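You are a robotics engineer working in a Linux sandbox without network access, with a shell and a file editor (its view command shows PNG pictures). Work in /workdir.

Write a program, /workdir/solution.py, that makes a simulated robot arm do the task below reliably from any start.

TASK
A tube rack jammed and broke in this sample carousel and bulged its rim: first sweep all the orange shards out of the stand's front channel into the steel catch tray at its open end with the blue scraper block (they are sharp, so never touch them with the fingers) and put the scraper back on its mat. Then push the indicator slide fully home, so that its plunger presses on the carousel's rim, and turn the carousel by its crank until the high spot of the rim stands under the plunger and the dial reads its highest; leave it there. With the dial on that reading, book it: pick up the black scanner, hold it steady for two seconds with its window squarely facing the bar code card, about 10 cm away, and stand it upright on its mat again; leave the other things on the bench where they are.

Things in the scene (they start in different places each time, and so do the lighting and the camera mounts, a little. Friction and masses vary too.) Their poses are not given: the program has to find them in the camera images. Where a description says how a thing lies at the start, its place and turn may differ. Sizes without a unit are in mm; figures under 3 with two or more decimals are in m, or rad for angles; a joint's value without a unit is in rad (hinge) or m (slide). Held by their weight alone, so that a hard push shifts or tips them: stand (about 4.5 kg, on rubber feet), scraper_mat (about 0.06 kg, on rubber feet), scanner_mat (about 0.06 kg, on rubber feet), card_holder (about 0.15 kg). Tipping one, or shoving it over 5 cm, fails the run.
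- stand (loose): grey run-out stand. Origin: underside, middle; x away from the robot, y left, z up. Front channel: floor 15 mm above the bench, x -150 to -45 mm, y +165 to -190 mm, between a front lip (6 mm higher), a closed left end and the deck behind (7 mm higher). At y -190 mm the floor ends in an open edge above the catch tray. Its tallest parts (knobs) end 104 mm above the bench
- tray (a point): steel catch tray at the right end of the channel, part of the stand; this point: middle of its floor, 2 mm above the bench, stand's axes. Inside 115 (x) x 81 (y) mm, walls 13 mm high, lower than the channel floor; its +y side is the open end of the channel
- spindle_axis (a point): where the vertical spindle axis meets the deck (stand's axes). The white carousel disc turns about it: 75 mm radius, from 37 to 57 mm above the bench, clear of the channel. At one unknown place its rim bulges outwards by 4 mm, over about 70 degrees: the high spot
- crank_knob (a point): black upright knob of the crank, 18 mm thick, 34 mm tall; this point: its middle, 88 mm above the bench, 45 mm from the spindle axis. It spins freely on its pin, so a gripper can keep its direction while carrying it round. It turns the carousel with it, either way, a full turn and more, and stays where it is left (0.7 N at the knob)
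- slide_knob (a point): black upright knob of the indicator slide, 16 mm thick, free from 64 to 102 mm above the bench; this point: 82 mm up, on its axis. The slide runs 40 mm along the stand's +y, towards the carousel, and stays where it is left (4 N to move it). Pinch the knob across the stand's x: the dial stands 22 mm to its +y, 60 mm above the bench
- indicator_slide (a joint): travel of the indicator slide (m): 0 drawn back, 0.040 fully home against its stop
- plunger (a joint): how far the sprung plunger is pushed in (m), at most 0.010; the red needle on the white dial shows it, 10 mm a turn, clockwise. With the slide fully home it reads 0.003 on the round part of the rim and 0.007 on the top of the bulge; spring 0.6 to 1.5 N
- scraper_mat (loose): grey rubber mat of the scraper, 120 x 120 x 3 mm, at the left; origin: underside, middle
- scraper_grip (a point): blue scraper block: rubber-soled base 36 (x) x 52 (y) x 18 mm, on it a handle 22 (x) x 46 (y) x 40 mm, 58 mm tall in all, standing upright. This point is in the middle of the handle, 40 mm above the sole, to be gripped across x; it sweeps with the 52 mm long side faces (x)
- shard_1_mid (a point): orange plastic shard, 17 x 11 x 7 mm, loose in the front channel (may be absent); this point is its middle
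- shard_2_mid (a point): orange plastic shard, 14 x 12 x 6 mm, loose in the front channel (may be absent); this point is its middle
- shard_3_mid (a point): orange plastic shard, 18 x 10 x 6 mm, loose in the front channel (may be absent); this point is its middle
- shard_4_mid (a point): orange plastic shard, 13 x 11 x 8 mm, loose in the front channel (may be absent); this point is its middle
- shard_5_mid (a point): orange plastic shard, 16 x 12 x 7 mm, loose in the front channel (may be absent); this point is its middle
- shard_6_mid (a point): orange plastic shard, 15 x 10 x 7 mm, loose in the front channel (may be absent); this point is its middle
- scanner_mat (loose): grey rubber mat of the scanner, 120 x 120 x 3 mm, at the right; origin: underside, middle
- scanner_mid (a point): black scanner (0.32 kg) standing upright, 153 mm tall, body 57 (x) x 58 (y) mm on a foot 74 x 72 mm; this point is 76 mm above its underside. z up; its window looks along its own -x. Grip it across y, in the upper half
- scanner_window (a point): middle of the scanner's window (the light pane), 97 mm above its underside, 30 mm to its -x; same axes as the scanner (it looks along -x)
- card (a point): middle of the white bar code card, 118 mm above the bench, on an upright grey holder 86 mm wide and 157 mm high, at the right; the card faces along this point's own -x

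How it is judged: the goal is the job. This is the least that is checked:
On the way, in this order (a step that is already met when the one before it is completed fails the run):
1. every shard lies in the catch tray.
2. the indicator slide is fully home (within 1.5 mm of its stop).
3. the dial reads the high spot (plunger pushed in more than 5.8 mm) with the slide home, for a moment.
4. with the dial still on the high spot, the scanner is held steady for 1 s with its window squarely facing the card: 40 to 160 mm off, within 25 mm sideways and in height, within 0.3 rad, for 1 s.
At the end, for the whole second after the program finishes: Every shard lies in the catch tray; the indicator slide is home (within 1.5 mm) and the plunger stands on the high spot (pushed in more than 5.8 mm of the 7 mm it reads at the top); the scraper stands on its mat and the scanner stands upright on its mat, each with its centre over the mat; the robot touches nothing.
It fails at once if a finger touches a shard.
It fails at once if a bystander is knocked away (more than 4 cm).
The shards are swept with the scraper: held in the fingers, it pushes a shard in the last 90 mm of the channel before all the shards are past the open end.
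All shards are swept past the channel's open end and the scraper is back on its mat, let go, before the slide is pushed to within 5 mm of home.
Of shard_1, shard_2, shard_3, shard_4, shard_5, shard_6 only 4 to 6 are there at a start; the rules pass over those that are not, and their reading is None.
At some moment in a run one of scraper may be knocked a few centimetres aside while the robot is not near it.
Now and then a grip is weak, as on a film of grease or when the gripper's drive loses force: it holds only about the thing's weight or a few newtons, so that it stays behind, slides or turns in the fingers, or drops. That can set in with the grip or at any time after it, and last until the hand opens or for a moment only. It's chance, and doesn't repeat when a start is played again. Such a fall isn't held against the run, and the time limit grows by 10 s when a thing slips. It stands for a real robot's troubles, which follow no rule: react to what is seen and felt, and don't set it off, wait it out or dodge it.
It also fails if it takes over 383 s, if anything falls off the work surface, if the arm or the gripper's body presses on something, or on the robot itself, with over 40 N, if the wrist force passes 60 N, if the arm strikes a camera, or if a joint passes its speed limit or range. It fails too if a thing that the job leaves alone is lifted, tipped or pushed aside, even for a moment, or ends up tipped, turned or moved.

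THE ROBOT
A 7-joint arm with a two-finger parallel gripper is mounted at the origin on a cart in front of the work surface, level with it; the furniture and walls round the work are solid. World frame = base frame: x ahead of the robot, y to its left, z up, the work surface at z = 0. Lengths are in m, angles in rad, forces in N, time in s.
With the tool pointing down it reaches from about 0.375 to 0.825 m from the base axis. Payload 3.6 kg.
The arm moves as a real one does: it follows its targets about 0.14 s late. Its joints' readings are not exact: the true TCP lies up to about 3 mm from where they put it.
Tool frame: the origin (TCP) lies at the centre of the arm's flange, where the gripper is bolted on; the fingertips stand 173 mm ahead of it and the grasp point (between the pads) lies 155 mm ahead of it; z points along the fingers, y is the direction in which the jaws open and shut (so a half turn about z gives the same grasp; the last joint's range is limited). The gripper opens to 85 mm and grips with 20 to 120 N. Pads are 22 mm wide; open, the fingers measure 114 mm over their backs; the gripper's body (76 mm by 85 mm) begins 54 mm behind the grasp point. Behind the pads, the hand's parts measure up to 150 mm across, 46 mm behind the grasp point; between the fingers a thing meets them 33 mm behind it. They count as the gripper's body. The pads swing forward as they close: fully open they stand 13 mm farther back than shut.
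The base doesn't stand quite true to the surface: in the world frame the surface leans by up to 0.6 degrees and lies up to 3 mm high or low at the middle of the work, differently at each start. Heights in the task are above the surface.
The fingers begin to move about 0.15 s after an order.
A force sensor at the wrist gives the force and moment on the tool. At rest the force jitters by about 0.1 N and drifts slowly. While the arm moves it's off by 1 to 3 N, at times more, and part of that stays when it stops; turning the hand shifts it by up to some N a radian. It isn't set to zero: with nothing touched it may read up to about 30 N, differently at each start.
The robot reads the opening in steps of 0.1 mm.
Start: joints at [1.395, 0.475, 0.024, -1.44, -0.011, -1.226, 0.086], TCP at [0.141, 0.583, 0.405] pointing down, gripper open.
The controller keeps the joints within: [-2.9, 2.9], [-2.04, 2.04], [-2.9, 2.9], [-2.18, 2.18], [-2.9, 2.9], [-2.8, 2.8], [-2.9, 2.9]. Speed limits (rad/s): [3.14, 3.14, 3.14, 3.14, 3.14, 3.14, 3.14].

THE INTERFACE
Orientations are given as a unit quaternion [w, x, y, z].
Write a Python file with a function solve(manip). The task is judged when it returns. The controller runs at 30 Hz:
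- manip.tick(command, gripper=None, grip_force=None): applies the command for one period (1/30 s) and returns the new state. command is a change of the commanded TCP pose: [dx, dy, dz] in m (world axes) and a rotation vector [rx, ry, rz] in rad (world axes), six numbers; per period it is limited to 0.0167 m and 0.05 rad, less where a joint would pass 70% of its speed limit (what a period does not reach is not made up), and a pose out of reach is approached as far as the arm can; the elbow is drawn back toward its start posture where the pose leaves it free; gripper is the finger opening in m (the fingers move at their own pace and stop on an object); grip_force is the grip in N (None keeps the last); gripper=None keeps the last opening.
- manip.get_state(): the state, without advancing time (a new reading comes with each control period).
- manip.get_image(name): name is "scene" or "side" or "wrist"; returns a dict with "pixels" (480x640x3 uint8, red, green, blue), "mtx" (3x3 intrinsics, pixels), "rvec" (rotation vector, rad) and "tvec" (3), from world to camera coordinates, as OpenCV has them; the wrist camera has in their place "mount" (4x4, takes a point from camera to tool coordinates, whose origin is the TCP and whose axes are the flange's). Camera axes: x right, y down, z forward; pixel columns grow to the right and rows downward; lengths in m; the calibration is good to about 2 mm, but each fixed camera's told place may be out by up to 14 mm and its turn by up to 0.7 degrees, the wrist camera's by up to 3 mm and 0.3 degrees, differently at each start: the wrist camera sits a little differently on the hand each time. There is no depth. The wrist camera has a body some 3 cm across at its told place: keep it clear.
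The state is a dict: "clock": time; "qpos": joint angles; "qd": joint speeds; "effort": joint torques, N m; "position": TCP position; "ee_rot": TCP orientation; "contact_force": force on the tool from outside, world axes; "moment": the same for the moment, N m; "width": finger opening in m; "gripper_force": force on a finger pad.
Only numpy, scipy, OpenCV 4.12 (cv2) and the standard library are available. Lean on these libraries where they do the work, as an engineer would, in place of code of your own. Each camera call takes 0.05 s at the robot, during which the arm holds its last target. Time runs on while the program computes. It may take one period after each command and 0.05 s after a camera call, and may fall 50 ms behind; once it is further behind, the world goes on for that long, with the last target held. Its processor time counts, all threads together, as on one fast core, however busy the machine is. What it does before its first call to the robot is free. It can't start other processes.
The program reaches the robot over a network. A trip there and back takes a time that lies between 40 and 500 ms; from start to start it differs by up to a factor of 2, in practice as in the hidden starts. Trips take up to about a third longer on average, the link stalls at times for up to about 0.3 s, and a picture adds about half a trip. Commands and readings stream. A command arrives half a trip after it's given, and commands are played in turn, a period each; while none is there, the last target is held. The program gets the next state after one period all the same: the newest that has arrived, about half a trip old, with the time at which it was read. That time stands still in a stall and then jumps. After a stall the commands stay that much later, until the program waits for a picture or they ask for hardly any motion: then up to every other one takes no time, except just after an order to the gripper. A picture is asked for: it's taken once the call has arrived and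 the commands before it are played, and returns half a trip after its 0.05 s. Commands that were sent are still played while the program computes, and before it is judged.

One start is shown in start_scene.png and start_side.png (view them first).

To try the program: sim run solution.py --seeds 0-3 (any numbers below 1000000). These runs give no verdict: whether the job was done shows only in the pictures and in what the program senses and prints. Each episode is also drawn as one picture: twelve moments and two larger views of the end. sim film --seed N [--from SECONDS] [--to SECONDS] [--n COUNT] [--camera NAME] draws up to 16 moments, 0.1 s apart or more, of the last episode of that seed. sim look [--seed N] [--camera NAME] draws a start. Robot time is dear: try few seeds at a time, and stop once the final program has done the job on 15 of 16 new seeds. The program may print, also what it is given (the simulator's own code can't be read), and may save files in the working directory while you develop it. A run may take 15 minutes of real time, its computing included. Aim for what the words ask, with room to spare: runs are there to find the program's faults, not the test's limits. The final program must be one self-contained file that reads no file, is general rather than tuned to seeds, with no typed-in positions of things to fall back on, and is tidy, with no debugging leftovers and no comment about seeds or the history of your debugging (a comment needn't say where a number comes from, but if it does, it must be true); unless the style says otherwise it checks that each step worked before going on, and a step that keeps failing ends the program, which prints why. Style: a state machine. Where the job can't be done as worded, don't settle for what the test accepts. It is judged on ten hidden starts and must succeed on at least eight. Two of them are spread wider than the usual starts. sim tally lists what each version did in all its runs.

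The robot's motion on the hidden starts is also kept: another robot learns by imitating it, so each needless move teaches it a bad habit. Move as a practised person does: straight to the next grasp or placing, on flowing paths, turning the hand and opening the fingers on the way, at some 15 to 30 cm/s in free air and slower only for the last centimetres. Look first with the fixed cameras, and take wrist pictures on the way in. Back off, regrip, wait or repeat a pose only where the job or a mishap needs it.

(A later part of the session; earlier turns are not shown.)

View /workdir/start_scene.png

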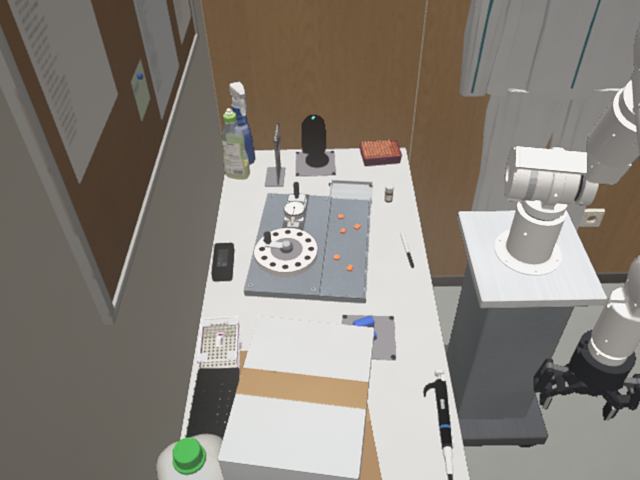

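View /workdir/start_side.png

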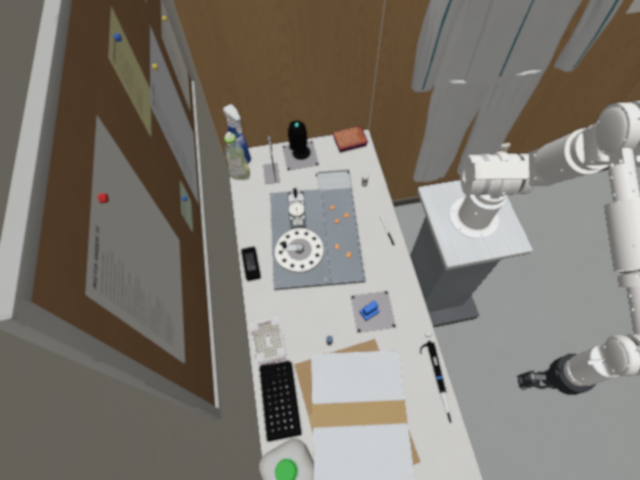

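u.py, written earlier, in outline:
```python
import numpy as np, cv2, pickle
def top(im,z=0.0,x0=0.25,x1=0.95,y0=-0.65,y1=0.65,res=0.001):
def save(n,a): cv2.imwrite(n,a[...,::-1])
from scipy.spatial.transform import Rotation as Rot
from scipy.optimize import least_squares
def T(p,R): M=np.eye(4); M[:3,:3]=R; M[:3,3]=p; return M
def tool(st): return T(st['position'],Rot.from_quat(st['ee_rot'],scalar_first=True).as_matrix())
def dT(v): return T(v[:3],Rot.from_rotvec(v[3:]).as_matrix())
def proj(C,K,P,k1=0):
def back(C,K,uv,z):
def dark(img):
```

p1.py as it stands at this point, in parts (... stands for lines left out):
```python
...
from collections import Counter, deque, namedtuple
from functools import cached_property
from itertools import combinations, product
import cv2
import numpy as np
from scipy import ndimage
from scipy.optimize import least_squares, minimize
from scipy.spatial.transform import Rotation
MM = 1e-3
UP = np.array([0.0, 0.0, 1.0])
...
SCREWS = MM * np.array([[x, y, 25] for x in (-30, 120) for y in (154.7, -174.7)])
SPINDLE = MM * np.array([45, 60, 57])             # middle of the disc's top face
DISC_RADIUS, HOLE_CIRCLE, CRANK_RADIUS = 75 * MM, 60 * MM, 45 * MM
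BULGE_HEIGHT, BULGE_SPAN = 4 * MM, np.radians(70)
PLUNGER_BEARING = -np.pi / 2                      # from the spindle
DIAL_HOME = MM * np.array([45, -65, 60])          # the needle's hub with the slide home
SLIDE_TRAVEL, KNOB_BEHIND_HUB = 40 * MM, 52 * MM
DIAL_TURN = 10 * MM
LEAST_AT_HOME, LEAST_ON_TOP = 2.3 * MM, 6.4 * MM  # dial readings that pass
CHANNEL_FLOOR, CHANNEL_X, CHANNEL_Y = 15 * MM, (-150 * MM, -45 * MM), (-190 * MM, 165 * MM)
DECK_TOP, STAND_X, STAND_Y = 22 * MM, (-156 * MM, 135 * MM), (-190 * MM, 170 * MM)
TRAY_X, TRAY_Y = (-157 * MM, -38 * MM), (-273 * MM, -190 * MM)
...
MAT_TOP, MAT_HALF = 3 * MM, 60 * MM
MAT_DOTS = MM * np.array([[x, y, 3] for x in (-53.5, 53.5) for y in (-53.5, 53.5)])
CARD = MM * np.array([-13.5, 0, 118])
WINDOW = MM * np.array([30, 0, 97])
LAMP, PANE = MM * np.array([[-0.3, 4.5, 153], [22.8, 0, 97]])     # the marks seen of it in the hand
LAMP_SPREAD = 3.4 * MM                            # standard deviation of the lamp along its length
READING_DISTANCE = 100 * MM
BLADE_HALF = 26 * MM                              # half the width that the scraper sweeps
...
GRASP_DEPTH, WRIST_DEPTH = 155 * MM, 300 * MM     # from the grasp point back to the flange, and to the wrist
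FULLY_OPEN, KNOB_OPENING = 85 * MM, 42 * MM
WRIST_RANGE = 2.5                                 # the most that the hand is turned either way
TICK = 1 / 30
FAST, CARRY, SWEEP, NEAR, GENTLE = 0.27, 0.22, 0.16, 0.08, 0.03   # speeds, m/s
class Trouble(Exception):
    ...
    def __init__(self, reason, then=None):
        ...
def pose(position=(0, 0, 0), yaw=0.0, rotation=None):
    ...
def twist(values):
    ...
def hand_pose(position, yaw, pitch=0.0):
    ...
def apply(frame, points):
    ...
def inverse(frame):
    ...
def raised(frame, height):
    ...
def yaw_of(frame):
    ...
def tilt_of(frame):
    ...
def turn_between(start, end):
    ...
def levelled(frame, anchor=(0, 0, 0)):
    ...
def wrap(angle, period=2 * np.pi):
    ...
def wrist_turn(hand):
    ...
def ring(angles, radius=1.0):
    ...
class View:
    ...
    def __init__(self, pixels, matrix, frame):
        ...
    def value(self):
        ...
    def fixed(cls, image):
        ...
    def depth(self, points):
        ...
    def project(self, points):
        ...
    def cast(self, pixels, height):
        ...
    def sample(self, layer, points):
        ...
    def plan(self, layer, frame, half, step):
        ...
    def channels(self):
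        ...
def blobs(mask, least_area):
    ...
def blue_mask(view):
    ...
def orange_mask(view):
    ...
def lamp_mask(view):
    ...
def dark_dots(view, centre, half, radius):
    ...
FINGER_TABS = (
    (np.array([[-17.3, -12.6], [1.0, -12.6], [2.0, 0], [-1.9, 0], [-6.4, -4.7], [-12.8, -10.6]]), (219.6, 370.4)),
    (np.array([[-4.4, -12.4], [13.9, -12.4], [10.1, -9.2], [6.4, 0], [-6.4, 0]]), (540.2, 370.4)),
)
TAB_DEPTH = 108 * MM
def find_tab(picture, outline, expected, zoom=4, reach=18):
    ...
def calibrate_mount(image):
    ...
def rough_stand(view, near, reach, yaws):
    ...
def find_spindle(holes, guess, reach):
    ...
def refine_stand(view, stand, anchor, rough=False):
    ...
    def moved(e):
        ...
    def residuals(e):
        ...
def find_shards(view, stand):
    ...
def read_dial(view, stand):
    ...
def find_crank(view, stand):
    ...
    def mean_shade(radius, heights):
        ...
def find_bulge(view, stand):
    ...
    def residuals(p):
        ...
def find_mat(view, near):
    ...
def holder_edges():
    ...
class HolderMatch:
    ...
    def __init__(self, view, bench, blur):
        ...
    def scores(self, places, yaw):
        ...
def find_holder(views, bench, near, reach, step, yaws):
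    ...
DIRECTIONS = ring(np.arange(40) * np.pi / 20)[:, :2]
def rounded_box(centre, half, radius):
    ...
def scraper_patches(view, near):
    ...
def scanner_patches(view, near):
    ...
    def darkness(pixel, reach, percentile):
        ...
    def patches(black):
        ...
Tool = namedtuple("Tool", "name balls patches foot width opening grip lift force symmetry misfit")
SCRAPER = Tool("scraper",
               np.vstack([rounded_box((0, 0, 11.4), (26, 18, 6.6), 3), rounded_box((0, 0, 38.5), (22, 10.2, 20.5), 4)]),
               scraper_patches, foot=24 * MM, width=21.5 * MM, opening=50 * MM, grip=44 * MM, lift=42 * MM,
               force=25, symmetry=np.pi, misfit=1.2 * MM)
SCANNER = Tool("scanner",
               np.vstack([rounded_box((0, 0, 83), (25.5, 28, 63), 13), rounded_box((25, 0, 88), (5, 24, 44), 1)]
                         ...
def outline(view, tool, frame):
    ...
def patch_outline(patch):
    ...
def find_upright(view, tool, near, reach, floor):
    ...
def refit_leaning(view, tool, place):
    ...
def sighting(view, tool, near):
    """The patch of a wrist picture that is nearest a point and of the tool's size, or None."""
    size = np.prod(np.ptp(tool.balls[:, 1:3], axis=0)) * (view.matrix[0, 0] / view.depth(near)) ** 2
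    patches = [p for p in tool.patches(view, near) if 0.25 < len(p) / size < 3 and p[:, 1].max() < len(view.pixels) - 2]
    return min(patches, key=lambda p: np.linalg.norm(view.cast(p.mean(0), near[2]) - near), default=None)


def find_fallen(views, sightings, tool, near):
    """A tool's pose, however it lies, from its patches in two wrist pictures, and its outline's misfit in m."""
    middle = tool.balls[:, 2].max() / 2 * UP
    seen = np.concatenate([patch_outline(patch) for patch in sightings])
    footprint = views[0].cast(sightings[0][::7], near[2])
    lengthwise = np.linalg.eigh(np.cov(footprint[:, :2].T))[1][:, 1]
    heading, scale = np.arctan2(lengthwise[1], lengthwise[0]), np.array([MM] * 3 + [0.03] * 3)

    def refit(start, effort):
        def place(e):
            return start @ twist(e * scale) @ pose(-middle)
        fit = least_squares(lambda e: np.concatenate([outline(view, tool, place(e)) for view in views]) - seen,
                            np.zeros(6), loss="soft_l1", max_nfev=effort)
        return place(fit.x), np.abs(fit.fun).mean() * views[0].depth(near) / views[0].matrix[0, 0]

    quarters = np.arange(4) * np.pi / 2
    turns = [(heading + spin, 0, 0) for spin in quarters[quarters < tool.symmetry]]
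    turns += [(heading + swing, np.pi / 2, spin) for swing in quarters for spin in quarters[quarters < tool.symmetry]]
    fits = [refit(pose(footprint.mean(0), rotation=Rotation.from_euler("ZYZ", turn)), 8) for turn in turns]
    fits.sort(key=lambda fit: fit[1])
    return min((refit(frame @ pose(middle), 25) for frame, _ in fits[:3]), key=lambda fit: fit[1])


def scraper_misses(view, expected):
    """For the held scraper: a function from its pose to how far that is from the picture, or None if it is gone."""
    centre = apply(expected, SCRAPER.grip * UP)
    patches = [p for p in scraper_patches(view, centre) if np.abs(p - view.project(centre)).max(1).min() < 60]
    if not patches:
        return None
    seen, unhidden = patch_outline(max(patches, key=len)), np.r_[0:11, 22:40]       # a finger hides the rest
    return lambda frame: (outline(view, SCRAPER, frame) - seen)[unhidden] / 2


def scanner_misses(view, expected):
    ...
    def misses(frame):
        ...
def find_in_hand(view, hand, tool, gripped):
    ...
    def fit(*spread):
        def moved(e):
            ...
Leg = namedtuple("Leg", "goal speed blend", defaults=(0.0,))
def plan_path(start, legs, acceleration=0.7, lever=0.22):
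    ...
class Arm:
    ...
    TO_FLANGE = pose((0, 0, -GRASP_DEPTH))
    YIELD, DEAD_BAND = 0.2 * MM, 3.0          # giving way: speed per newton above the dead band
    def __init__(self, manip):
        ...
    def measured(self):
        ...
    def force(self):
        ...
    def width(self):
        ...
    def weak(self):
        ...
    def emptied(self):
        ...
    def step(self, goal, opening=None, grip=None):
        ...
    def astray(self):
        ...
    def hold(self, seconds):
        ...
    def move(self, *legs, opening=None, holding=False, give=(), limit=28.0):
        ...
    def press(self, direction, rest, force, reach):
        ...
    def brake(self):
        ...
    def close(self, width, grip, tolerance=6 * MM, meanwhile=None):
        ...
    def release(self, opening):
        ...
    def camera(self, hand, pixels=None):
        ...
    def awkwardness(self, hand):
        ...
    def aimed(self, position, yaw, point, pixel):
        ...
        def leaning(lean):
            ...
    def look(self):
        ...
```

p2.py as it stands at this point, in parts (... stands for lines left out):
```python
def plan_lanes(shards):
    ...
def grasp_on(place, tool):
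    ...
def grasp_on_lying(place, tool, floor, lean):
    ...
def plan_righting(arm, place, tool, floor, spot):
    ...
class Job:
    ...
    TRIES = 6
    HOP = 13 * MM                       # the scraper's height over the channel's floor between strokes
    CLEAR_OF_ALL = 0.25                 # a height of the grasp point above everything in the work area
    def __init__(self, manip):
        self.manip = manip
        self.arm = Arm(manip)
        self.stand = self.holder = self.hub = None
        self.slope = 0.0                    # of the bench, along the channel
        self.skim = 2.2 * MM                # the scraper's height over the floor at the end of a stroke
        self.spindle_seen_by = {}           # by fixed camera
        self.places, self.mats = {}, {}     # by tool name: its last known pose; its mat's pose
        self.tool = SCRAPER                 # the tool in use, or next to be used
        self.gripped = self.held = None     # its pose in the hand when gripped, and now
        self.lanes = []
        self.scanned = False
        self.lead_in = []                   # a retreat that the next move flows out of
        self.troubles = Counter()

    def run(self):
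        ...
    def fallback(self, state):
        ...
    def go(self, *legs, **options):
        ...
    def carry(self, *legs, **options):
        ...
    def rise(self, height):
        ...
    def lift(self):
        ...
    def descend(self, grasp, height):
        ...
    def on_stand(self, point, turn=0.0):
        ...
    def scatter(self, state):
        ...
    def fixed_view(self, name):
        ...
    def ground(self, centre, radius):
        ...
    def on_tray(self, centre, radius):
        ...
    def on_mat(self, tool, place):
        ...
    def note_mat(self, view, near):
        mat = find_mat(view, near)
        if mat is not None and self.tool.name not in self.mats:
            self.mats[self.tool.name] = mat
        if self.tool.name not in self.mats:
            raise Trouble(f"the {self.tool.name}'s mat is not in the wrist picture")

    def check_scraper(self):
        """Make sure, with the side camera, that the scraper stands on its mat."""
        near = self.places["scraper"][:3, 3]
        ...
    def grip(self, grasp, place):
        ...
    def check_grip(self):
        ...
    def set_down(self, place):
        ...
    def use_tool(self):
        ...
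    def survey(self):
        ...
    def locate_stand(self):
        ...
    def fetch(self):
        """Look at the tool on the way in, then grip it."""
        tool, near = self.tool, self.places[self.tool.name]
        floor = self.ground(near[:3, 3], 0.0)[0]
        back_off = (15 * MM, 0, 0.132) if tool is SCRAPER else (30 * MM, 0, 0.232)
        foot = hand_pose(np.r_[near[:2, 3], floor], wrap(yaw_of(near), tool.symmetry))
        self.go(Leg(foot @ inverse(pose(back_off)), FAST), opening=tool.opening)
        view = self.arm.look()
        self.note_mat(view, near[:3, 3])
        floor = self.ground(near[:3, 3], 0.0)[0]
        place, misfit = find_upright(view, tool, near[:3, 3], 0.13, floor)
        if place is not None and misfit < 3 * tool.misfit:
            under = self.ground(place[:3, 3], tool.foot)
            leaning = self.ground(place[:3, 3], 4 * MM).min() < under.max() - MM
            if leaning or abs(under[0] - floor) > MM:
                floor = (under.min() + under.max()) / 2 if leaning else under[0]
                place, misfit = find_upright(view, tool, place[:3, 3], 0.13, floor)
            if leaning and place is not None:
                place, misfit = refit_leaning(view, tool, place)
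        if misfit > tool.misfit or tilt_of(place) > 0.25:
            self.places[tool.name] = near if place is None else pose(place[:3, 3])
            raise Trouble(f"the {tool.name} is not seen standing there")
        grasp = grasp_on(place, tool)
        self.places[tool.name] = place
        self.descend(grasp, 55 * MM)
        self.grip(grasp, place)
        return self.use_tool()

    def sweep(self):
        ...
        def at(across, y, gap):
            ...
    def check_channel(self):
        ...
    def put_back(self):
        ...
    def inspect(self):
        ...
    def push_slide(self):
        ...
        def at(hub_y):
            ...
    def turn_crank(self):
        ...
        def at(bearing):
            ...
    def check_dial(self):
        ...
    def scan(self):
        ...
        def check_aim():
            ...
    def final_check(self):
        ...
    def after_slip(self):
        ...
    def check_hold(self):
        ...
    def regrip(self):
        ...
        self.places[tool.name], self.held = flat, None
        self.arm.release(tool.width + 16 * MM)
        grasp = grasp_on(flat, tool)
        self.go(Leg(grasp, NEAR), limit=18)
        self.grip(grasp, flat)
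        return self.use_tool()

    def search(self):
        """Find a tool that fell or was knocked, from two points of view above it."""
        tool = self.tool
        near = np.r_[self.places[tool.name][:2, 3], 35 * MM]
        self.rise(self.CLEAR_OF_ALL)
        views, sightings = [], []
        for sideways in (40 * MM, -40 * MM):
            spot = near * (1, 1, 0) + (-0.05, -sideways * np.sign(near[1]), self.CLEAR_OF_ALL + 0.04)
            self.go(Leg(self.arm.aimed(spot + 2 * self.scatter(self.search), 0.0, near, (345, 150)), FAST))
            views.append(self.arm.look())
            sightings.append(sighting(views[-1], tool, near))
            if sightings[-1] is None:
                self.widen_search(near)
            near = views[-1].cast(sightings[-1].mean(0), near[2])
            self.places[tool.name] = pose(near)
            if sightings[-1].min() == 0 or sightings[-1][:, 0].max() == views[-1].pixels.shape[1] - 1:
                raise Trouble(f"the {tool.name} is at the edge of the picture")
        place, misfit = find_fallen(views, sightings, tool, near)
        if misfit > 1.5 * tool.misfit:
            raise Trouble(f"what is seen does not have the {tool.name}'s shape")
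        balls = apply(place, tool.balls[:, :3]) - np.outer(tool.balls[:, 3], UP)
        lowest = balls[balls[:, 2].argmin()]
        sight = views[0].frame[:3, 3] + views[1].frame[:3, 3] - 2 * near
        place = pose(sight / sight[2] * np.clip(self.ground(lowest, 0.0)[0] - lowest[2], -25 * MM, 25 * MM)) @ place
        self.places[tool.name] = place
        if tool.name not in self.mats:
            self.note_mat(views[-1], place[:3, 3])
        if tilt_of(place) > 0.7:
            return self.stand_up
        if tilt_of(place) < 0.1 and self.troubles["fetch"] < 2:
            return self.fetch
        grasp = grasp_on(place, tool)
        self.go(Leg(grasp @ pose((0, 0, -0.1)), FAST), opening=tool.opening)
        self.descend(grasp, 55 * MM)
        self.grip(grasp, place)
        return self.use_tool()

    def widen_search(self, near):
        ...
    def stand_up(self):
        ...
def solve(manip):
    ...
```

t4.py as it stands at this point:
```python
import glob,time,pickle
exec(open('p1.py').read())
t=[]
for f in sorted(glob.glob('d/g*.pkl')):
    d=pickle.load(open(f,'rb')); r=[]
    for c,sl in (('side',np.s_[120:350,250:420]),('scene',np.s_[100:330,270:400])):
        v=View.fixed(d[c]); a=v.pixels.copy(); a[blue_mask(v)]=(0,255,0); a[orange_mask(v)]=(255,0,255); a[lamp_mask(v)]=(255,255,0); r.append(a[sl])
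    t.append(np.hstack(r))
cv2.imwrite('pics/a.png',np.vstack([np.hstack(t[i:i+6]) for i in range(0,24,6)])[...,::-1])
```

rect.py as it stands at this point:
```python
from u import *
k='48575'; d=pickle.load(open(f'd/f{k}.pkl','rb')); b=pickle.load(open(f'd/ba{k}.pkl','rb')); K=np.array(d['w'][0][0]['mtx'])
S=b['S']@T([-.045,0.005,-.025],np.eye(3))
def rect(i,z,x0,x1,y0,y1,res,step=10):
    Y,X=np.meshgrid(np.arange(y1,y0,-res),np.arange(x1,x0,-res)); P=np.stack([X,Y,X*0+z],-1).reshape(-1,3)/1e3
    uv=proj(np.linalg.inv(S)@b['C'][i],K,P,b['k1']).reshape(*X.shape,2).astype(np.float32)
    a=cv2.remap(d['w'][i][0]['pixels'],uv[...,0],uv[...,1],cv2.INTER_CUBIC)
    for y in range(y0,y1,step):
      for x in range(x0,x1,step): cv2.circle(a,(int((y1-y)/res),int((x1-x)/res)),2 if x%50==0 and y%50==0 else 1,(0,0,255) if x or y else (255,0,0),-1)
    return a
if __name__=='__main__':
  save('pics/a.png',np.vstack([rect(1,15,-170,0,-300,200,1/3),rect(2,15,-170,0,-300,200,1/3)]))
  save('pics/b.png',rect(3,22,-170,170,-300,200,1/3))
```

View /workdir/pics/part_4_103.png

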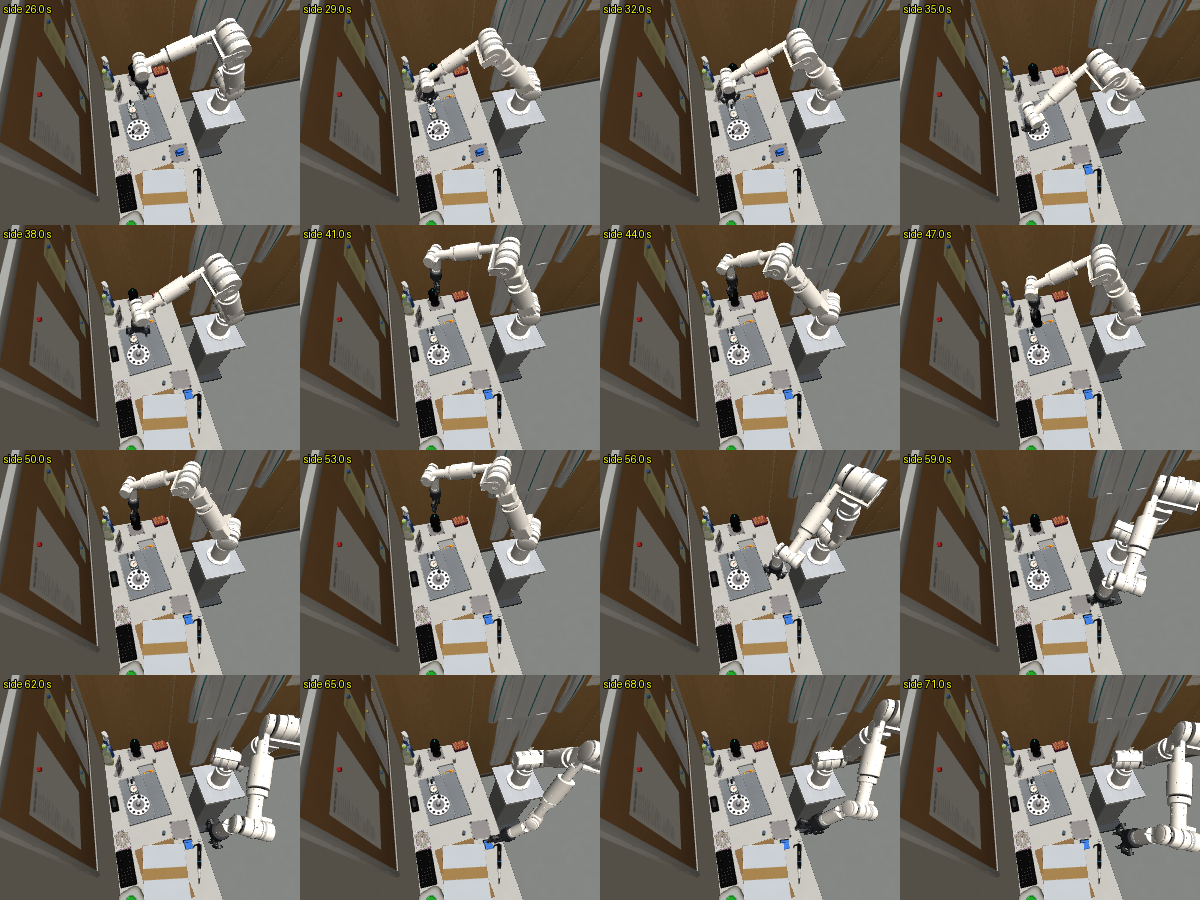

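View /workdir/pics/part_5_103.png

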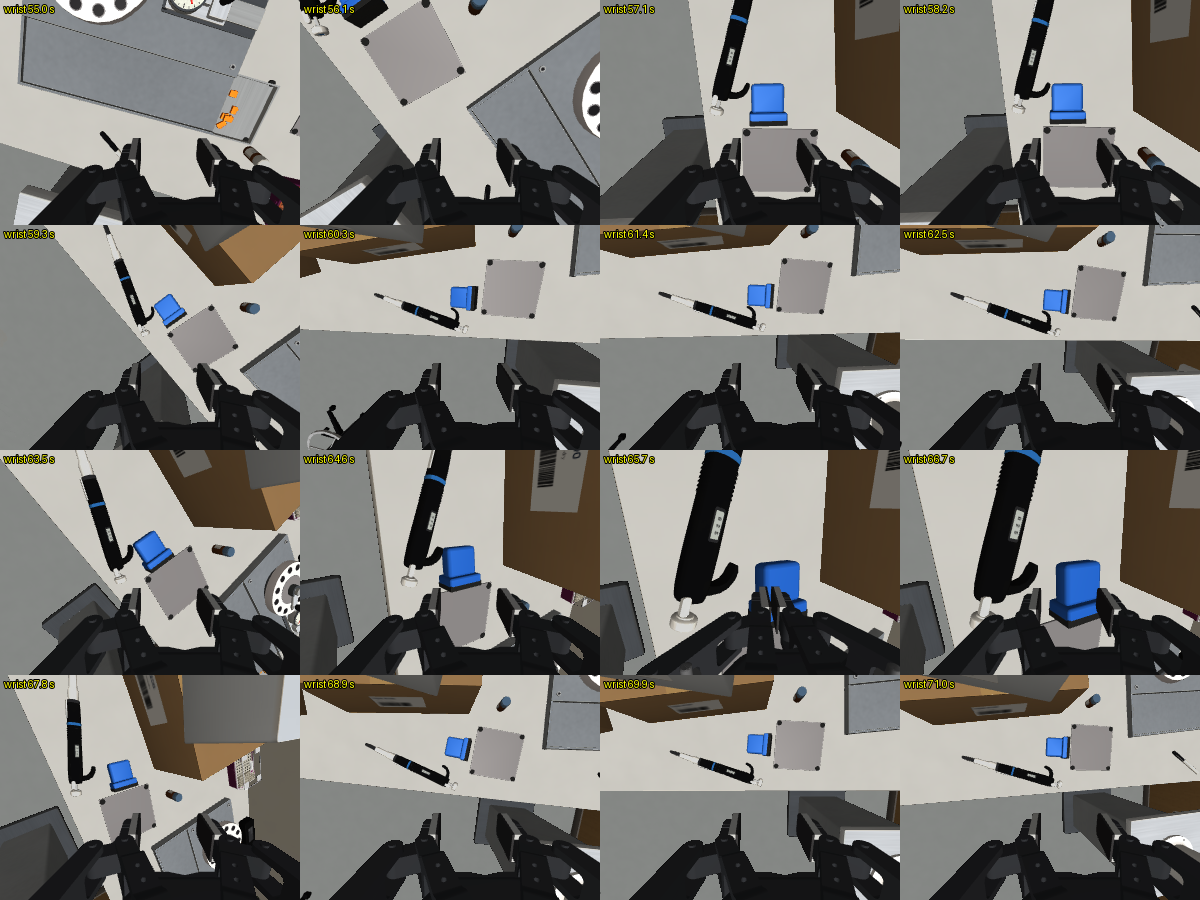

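```bash
cd /workdir && python3 - <<'E'
def rep(s,a,b):
    assert s.count(a)==1,(a,s.count(a)); return s.replace(a,b)
s=open('p1.py').read()
a=s.index('def find_fallen'); b=s.index('def scraper_misses')
s=s[:a]+'''def find_fallen(view, patch, tool, floor):
    """A tool's pose from its patch, standing or lying on any side at height `floor`, and its outline's misfit in m."""
    middle = tool.balls[:, 2].max() / 2 * UP
    seen, spot = patch_outline(patch), view.cast(patch.mean(0), floor + 25 * MM)
    spread = np.array([30 * MM, 30 * MM, 1.5 * MM, 0.04, 0.04, 1.0])

    def fit(rest, effort):
        def place(e):
            x, y, gap, *turn = e * spread
            turned = pose(rotation=Rotation.from_euler("xyz", turn) * rest) @ pose(-middle)
            lowest = (apply(turned, tool.balls[:, :3])[:, 2] - tool.balls[:, 3]).min()
            return pose((spot[0] + x, spot[1] + y, floor + gap - lowest)) @ turned

        result = least_squares(lambda e: np.r_[outline(view, tool, place(e)) - seen, e], np.zeros(6),
                               loss="soft_l1", max_nfev=effort)
        return result.cost, rest, place(result.x), np.abs(result.fun[:-6]).mean()

    headings, spins = np.arange(6) * np.pi / 3, np.arange(0, tool.symmetry, np.pi / 2)
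    rests = [(heading, 0, 0) for heading in headings[headings < tool.symmetry]]
    rests += product(headings, [np.pi / 2 + 0.08], spins)       # lying, the head droops a little
    rough = sorted((fit(rest, 6) for rest in Rotation.from_euler("ZYZ", rests)), key=lambda found: found[0])
    _, _, place, misfit = min((fit(found[1], 30) for found in rough[:5]), key=lambda found: found[0])
    return place, misfit * view.depth(spot) / view.matrix[0, 0]


'''+s[b:]
open('p1.py','w').write(s)
s=open('p2.py').read()
a=s.index('    def search(self)'); b=s.index('        if tilt_of(place) > 0.7')
s=s[:a]+'''    def search(self):
        """Make out how a tool lies that fell or was knocked: in the picture just taken, or else from higher up."""
        tool = self.tool
        near = np.r_[self.places[tool.name][:2, 3], 35 * MM]
        view, self.glimpse = self.glimpse, None
        if view is None:
            self.rise(self.CLEAR_OF_ALL)
            spot = near * (1, 1, 0) + (-0.05, 0, self.CLEAR_OF_ALL + 0.02) + 2 * self.scatter(self.search)
            self.go(Leg(self.arm.aimed(spot, 0.0, near, (345, 150)), FAST))
            view = self.arm.look()
        patch = sighting(view, tool, near)
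        if patch is None:
            self.widen_search(near)
        near = view.cast(patch.mean(0), near[2])
        self.places[tool.name] = pose(near)
        if patch.min() == 0 or patch[:, 0].max() == view.pixels.shape[1] - 1:
            raise Trouble(f"the {tool.name} is at the edge of the picture")
        self.note_mat(view, near)
        place, misfit = find_fallen(view, patch, tool, np.percentile(self.ground(near, 20 * MM), 70))
        if misfit > tool.misfit:
            raise Trouble(f"what is seen does not have the {tool.name}'s shape")
        self.places[tool.name] = place
'''+s[b:]
s=rep(s,'''            raise Trouble(f"the {tool.name} is not seen standing there")''','''            self.glimpse = view
            raise Trouble(f"the {tool.name} is not seen standing there", self.search)''')
s=rep(s,'''        self.lanes = []
        self.scanned''','''        self.glimpse = None                 # a wrist picture of it that did not show it standing
        self.lanes = []
        self.scanned''')
s=rep(s,'''        mat = find_mat(view, near)
        if mat is not None and self.tool.name not in self.mats:
            self.mats[self.tool.name] = mat
        if self.tool.name not in self.mats:
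            raise Trouble(f"the {self.tool.name}'s mat is not in the wrist picture")
''','''        if self.tool.name not in self.mats:
            mat = find_mat(view, near)
            if mat is None:
                raise Trouble(f"the {self.tool.name}'s mat is not in the wrist picture")
            self.mats[self.tool.name] = mat
''')
open('p2.py','w').write(s)
E
python3 -c "
from u import *
sheet('48575',s=.4,cols=6,out='pics/a.png'); sheet('50710',s=.4,cols=6,out='pics/b.png')
a,b=cv2.imread('pics/a.png'),cv2.imread('pics/b.png'); cv2.imwrite('pics/a.png',np.vstack([a,b]))"
```

View /workdir/pics/a.png

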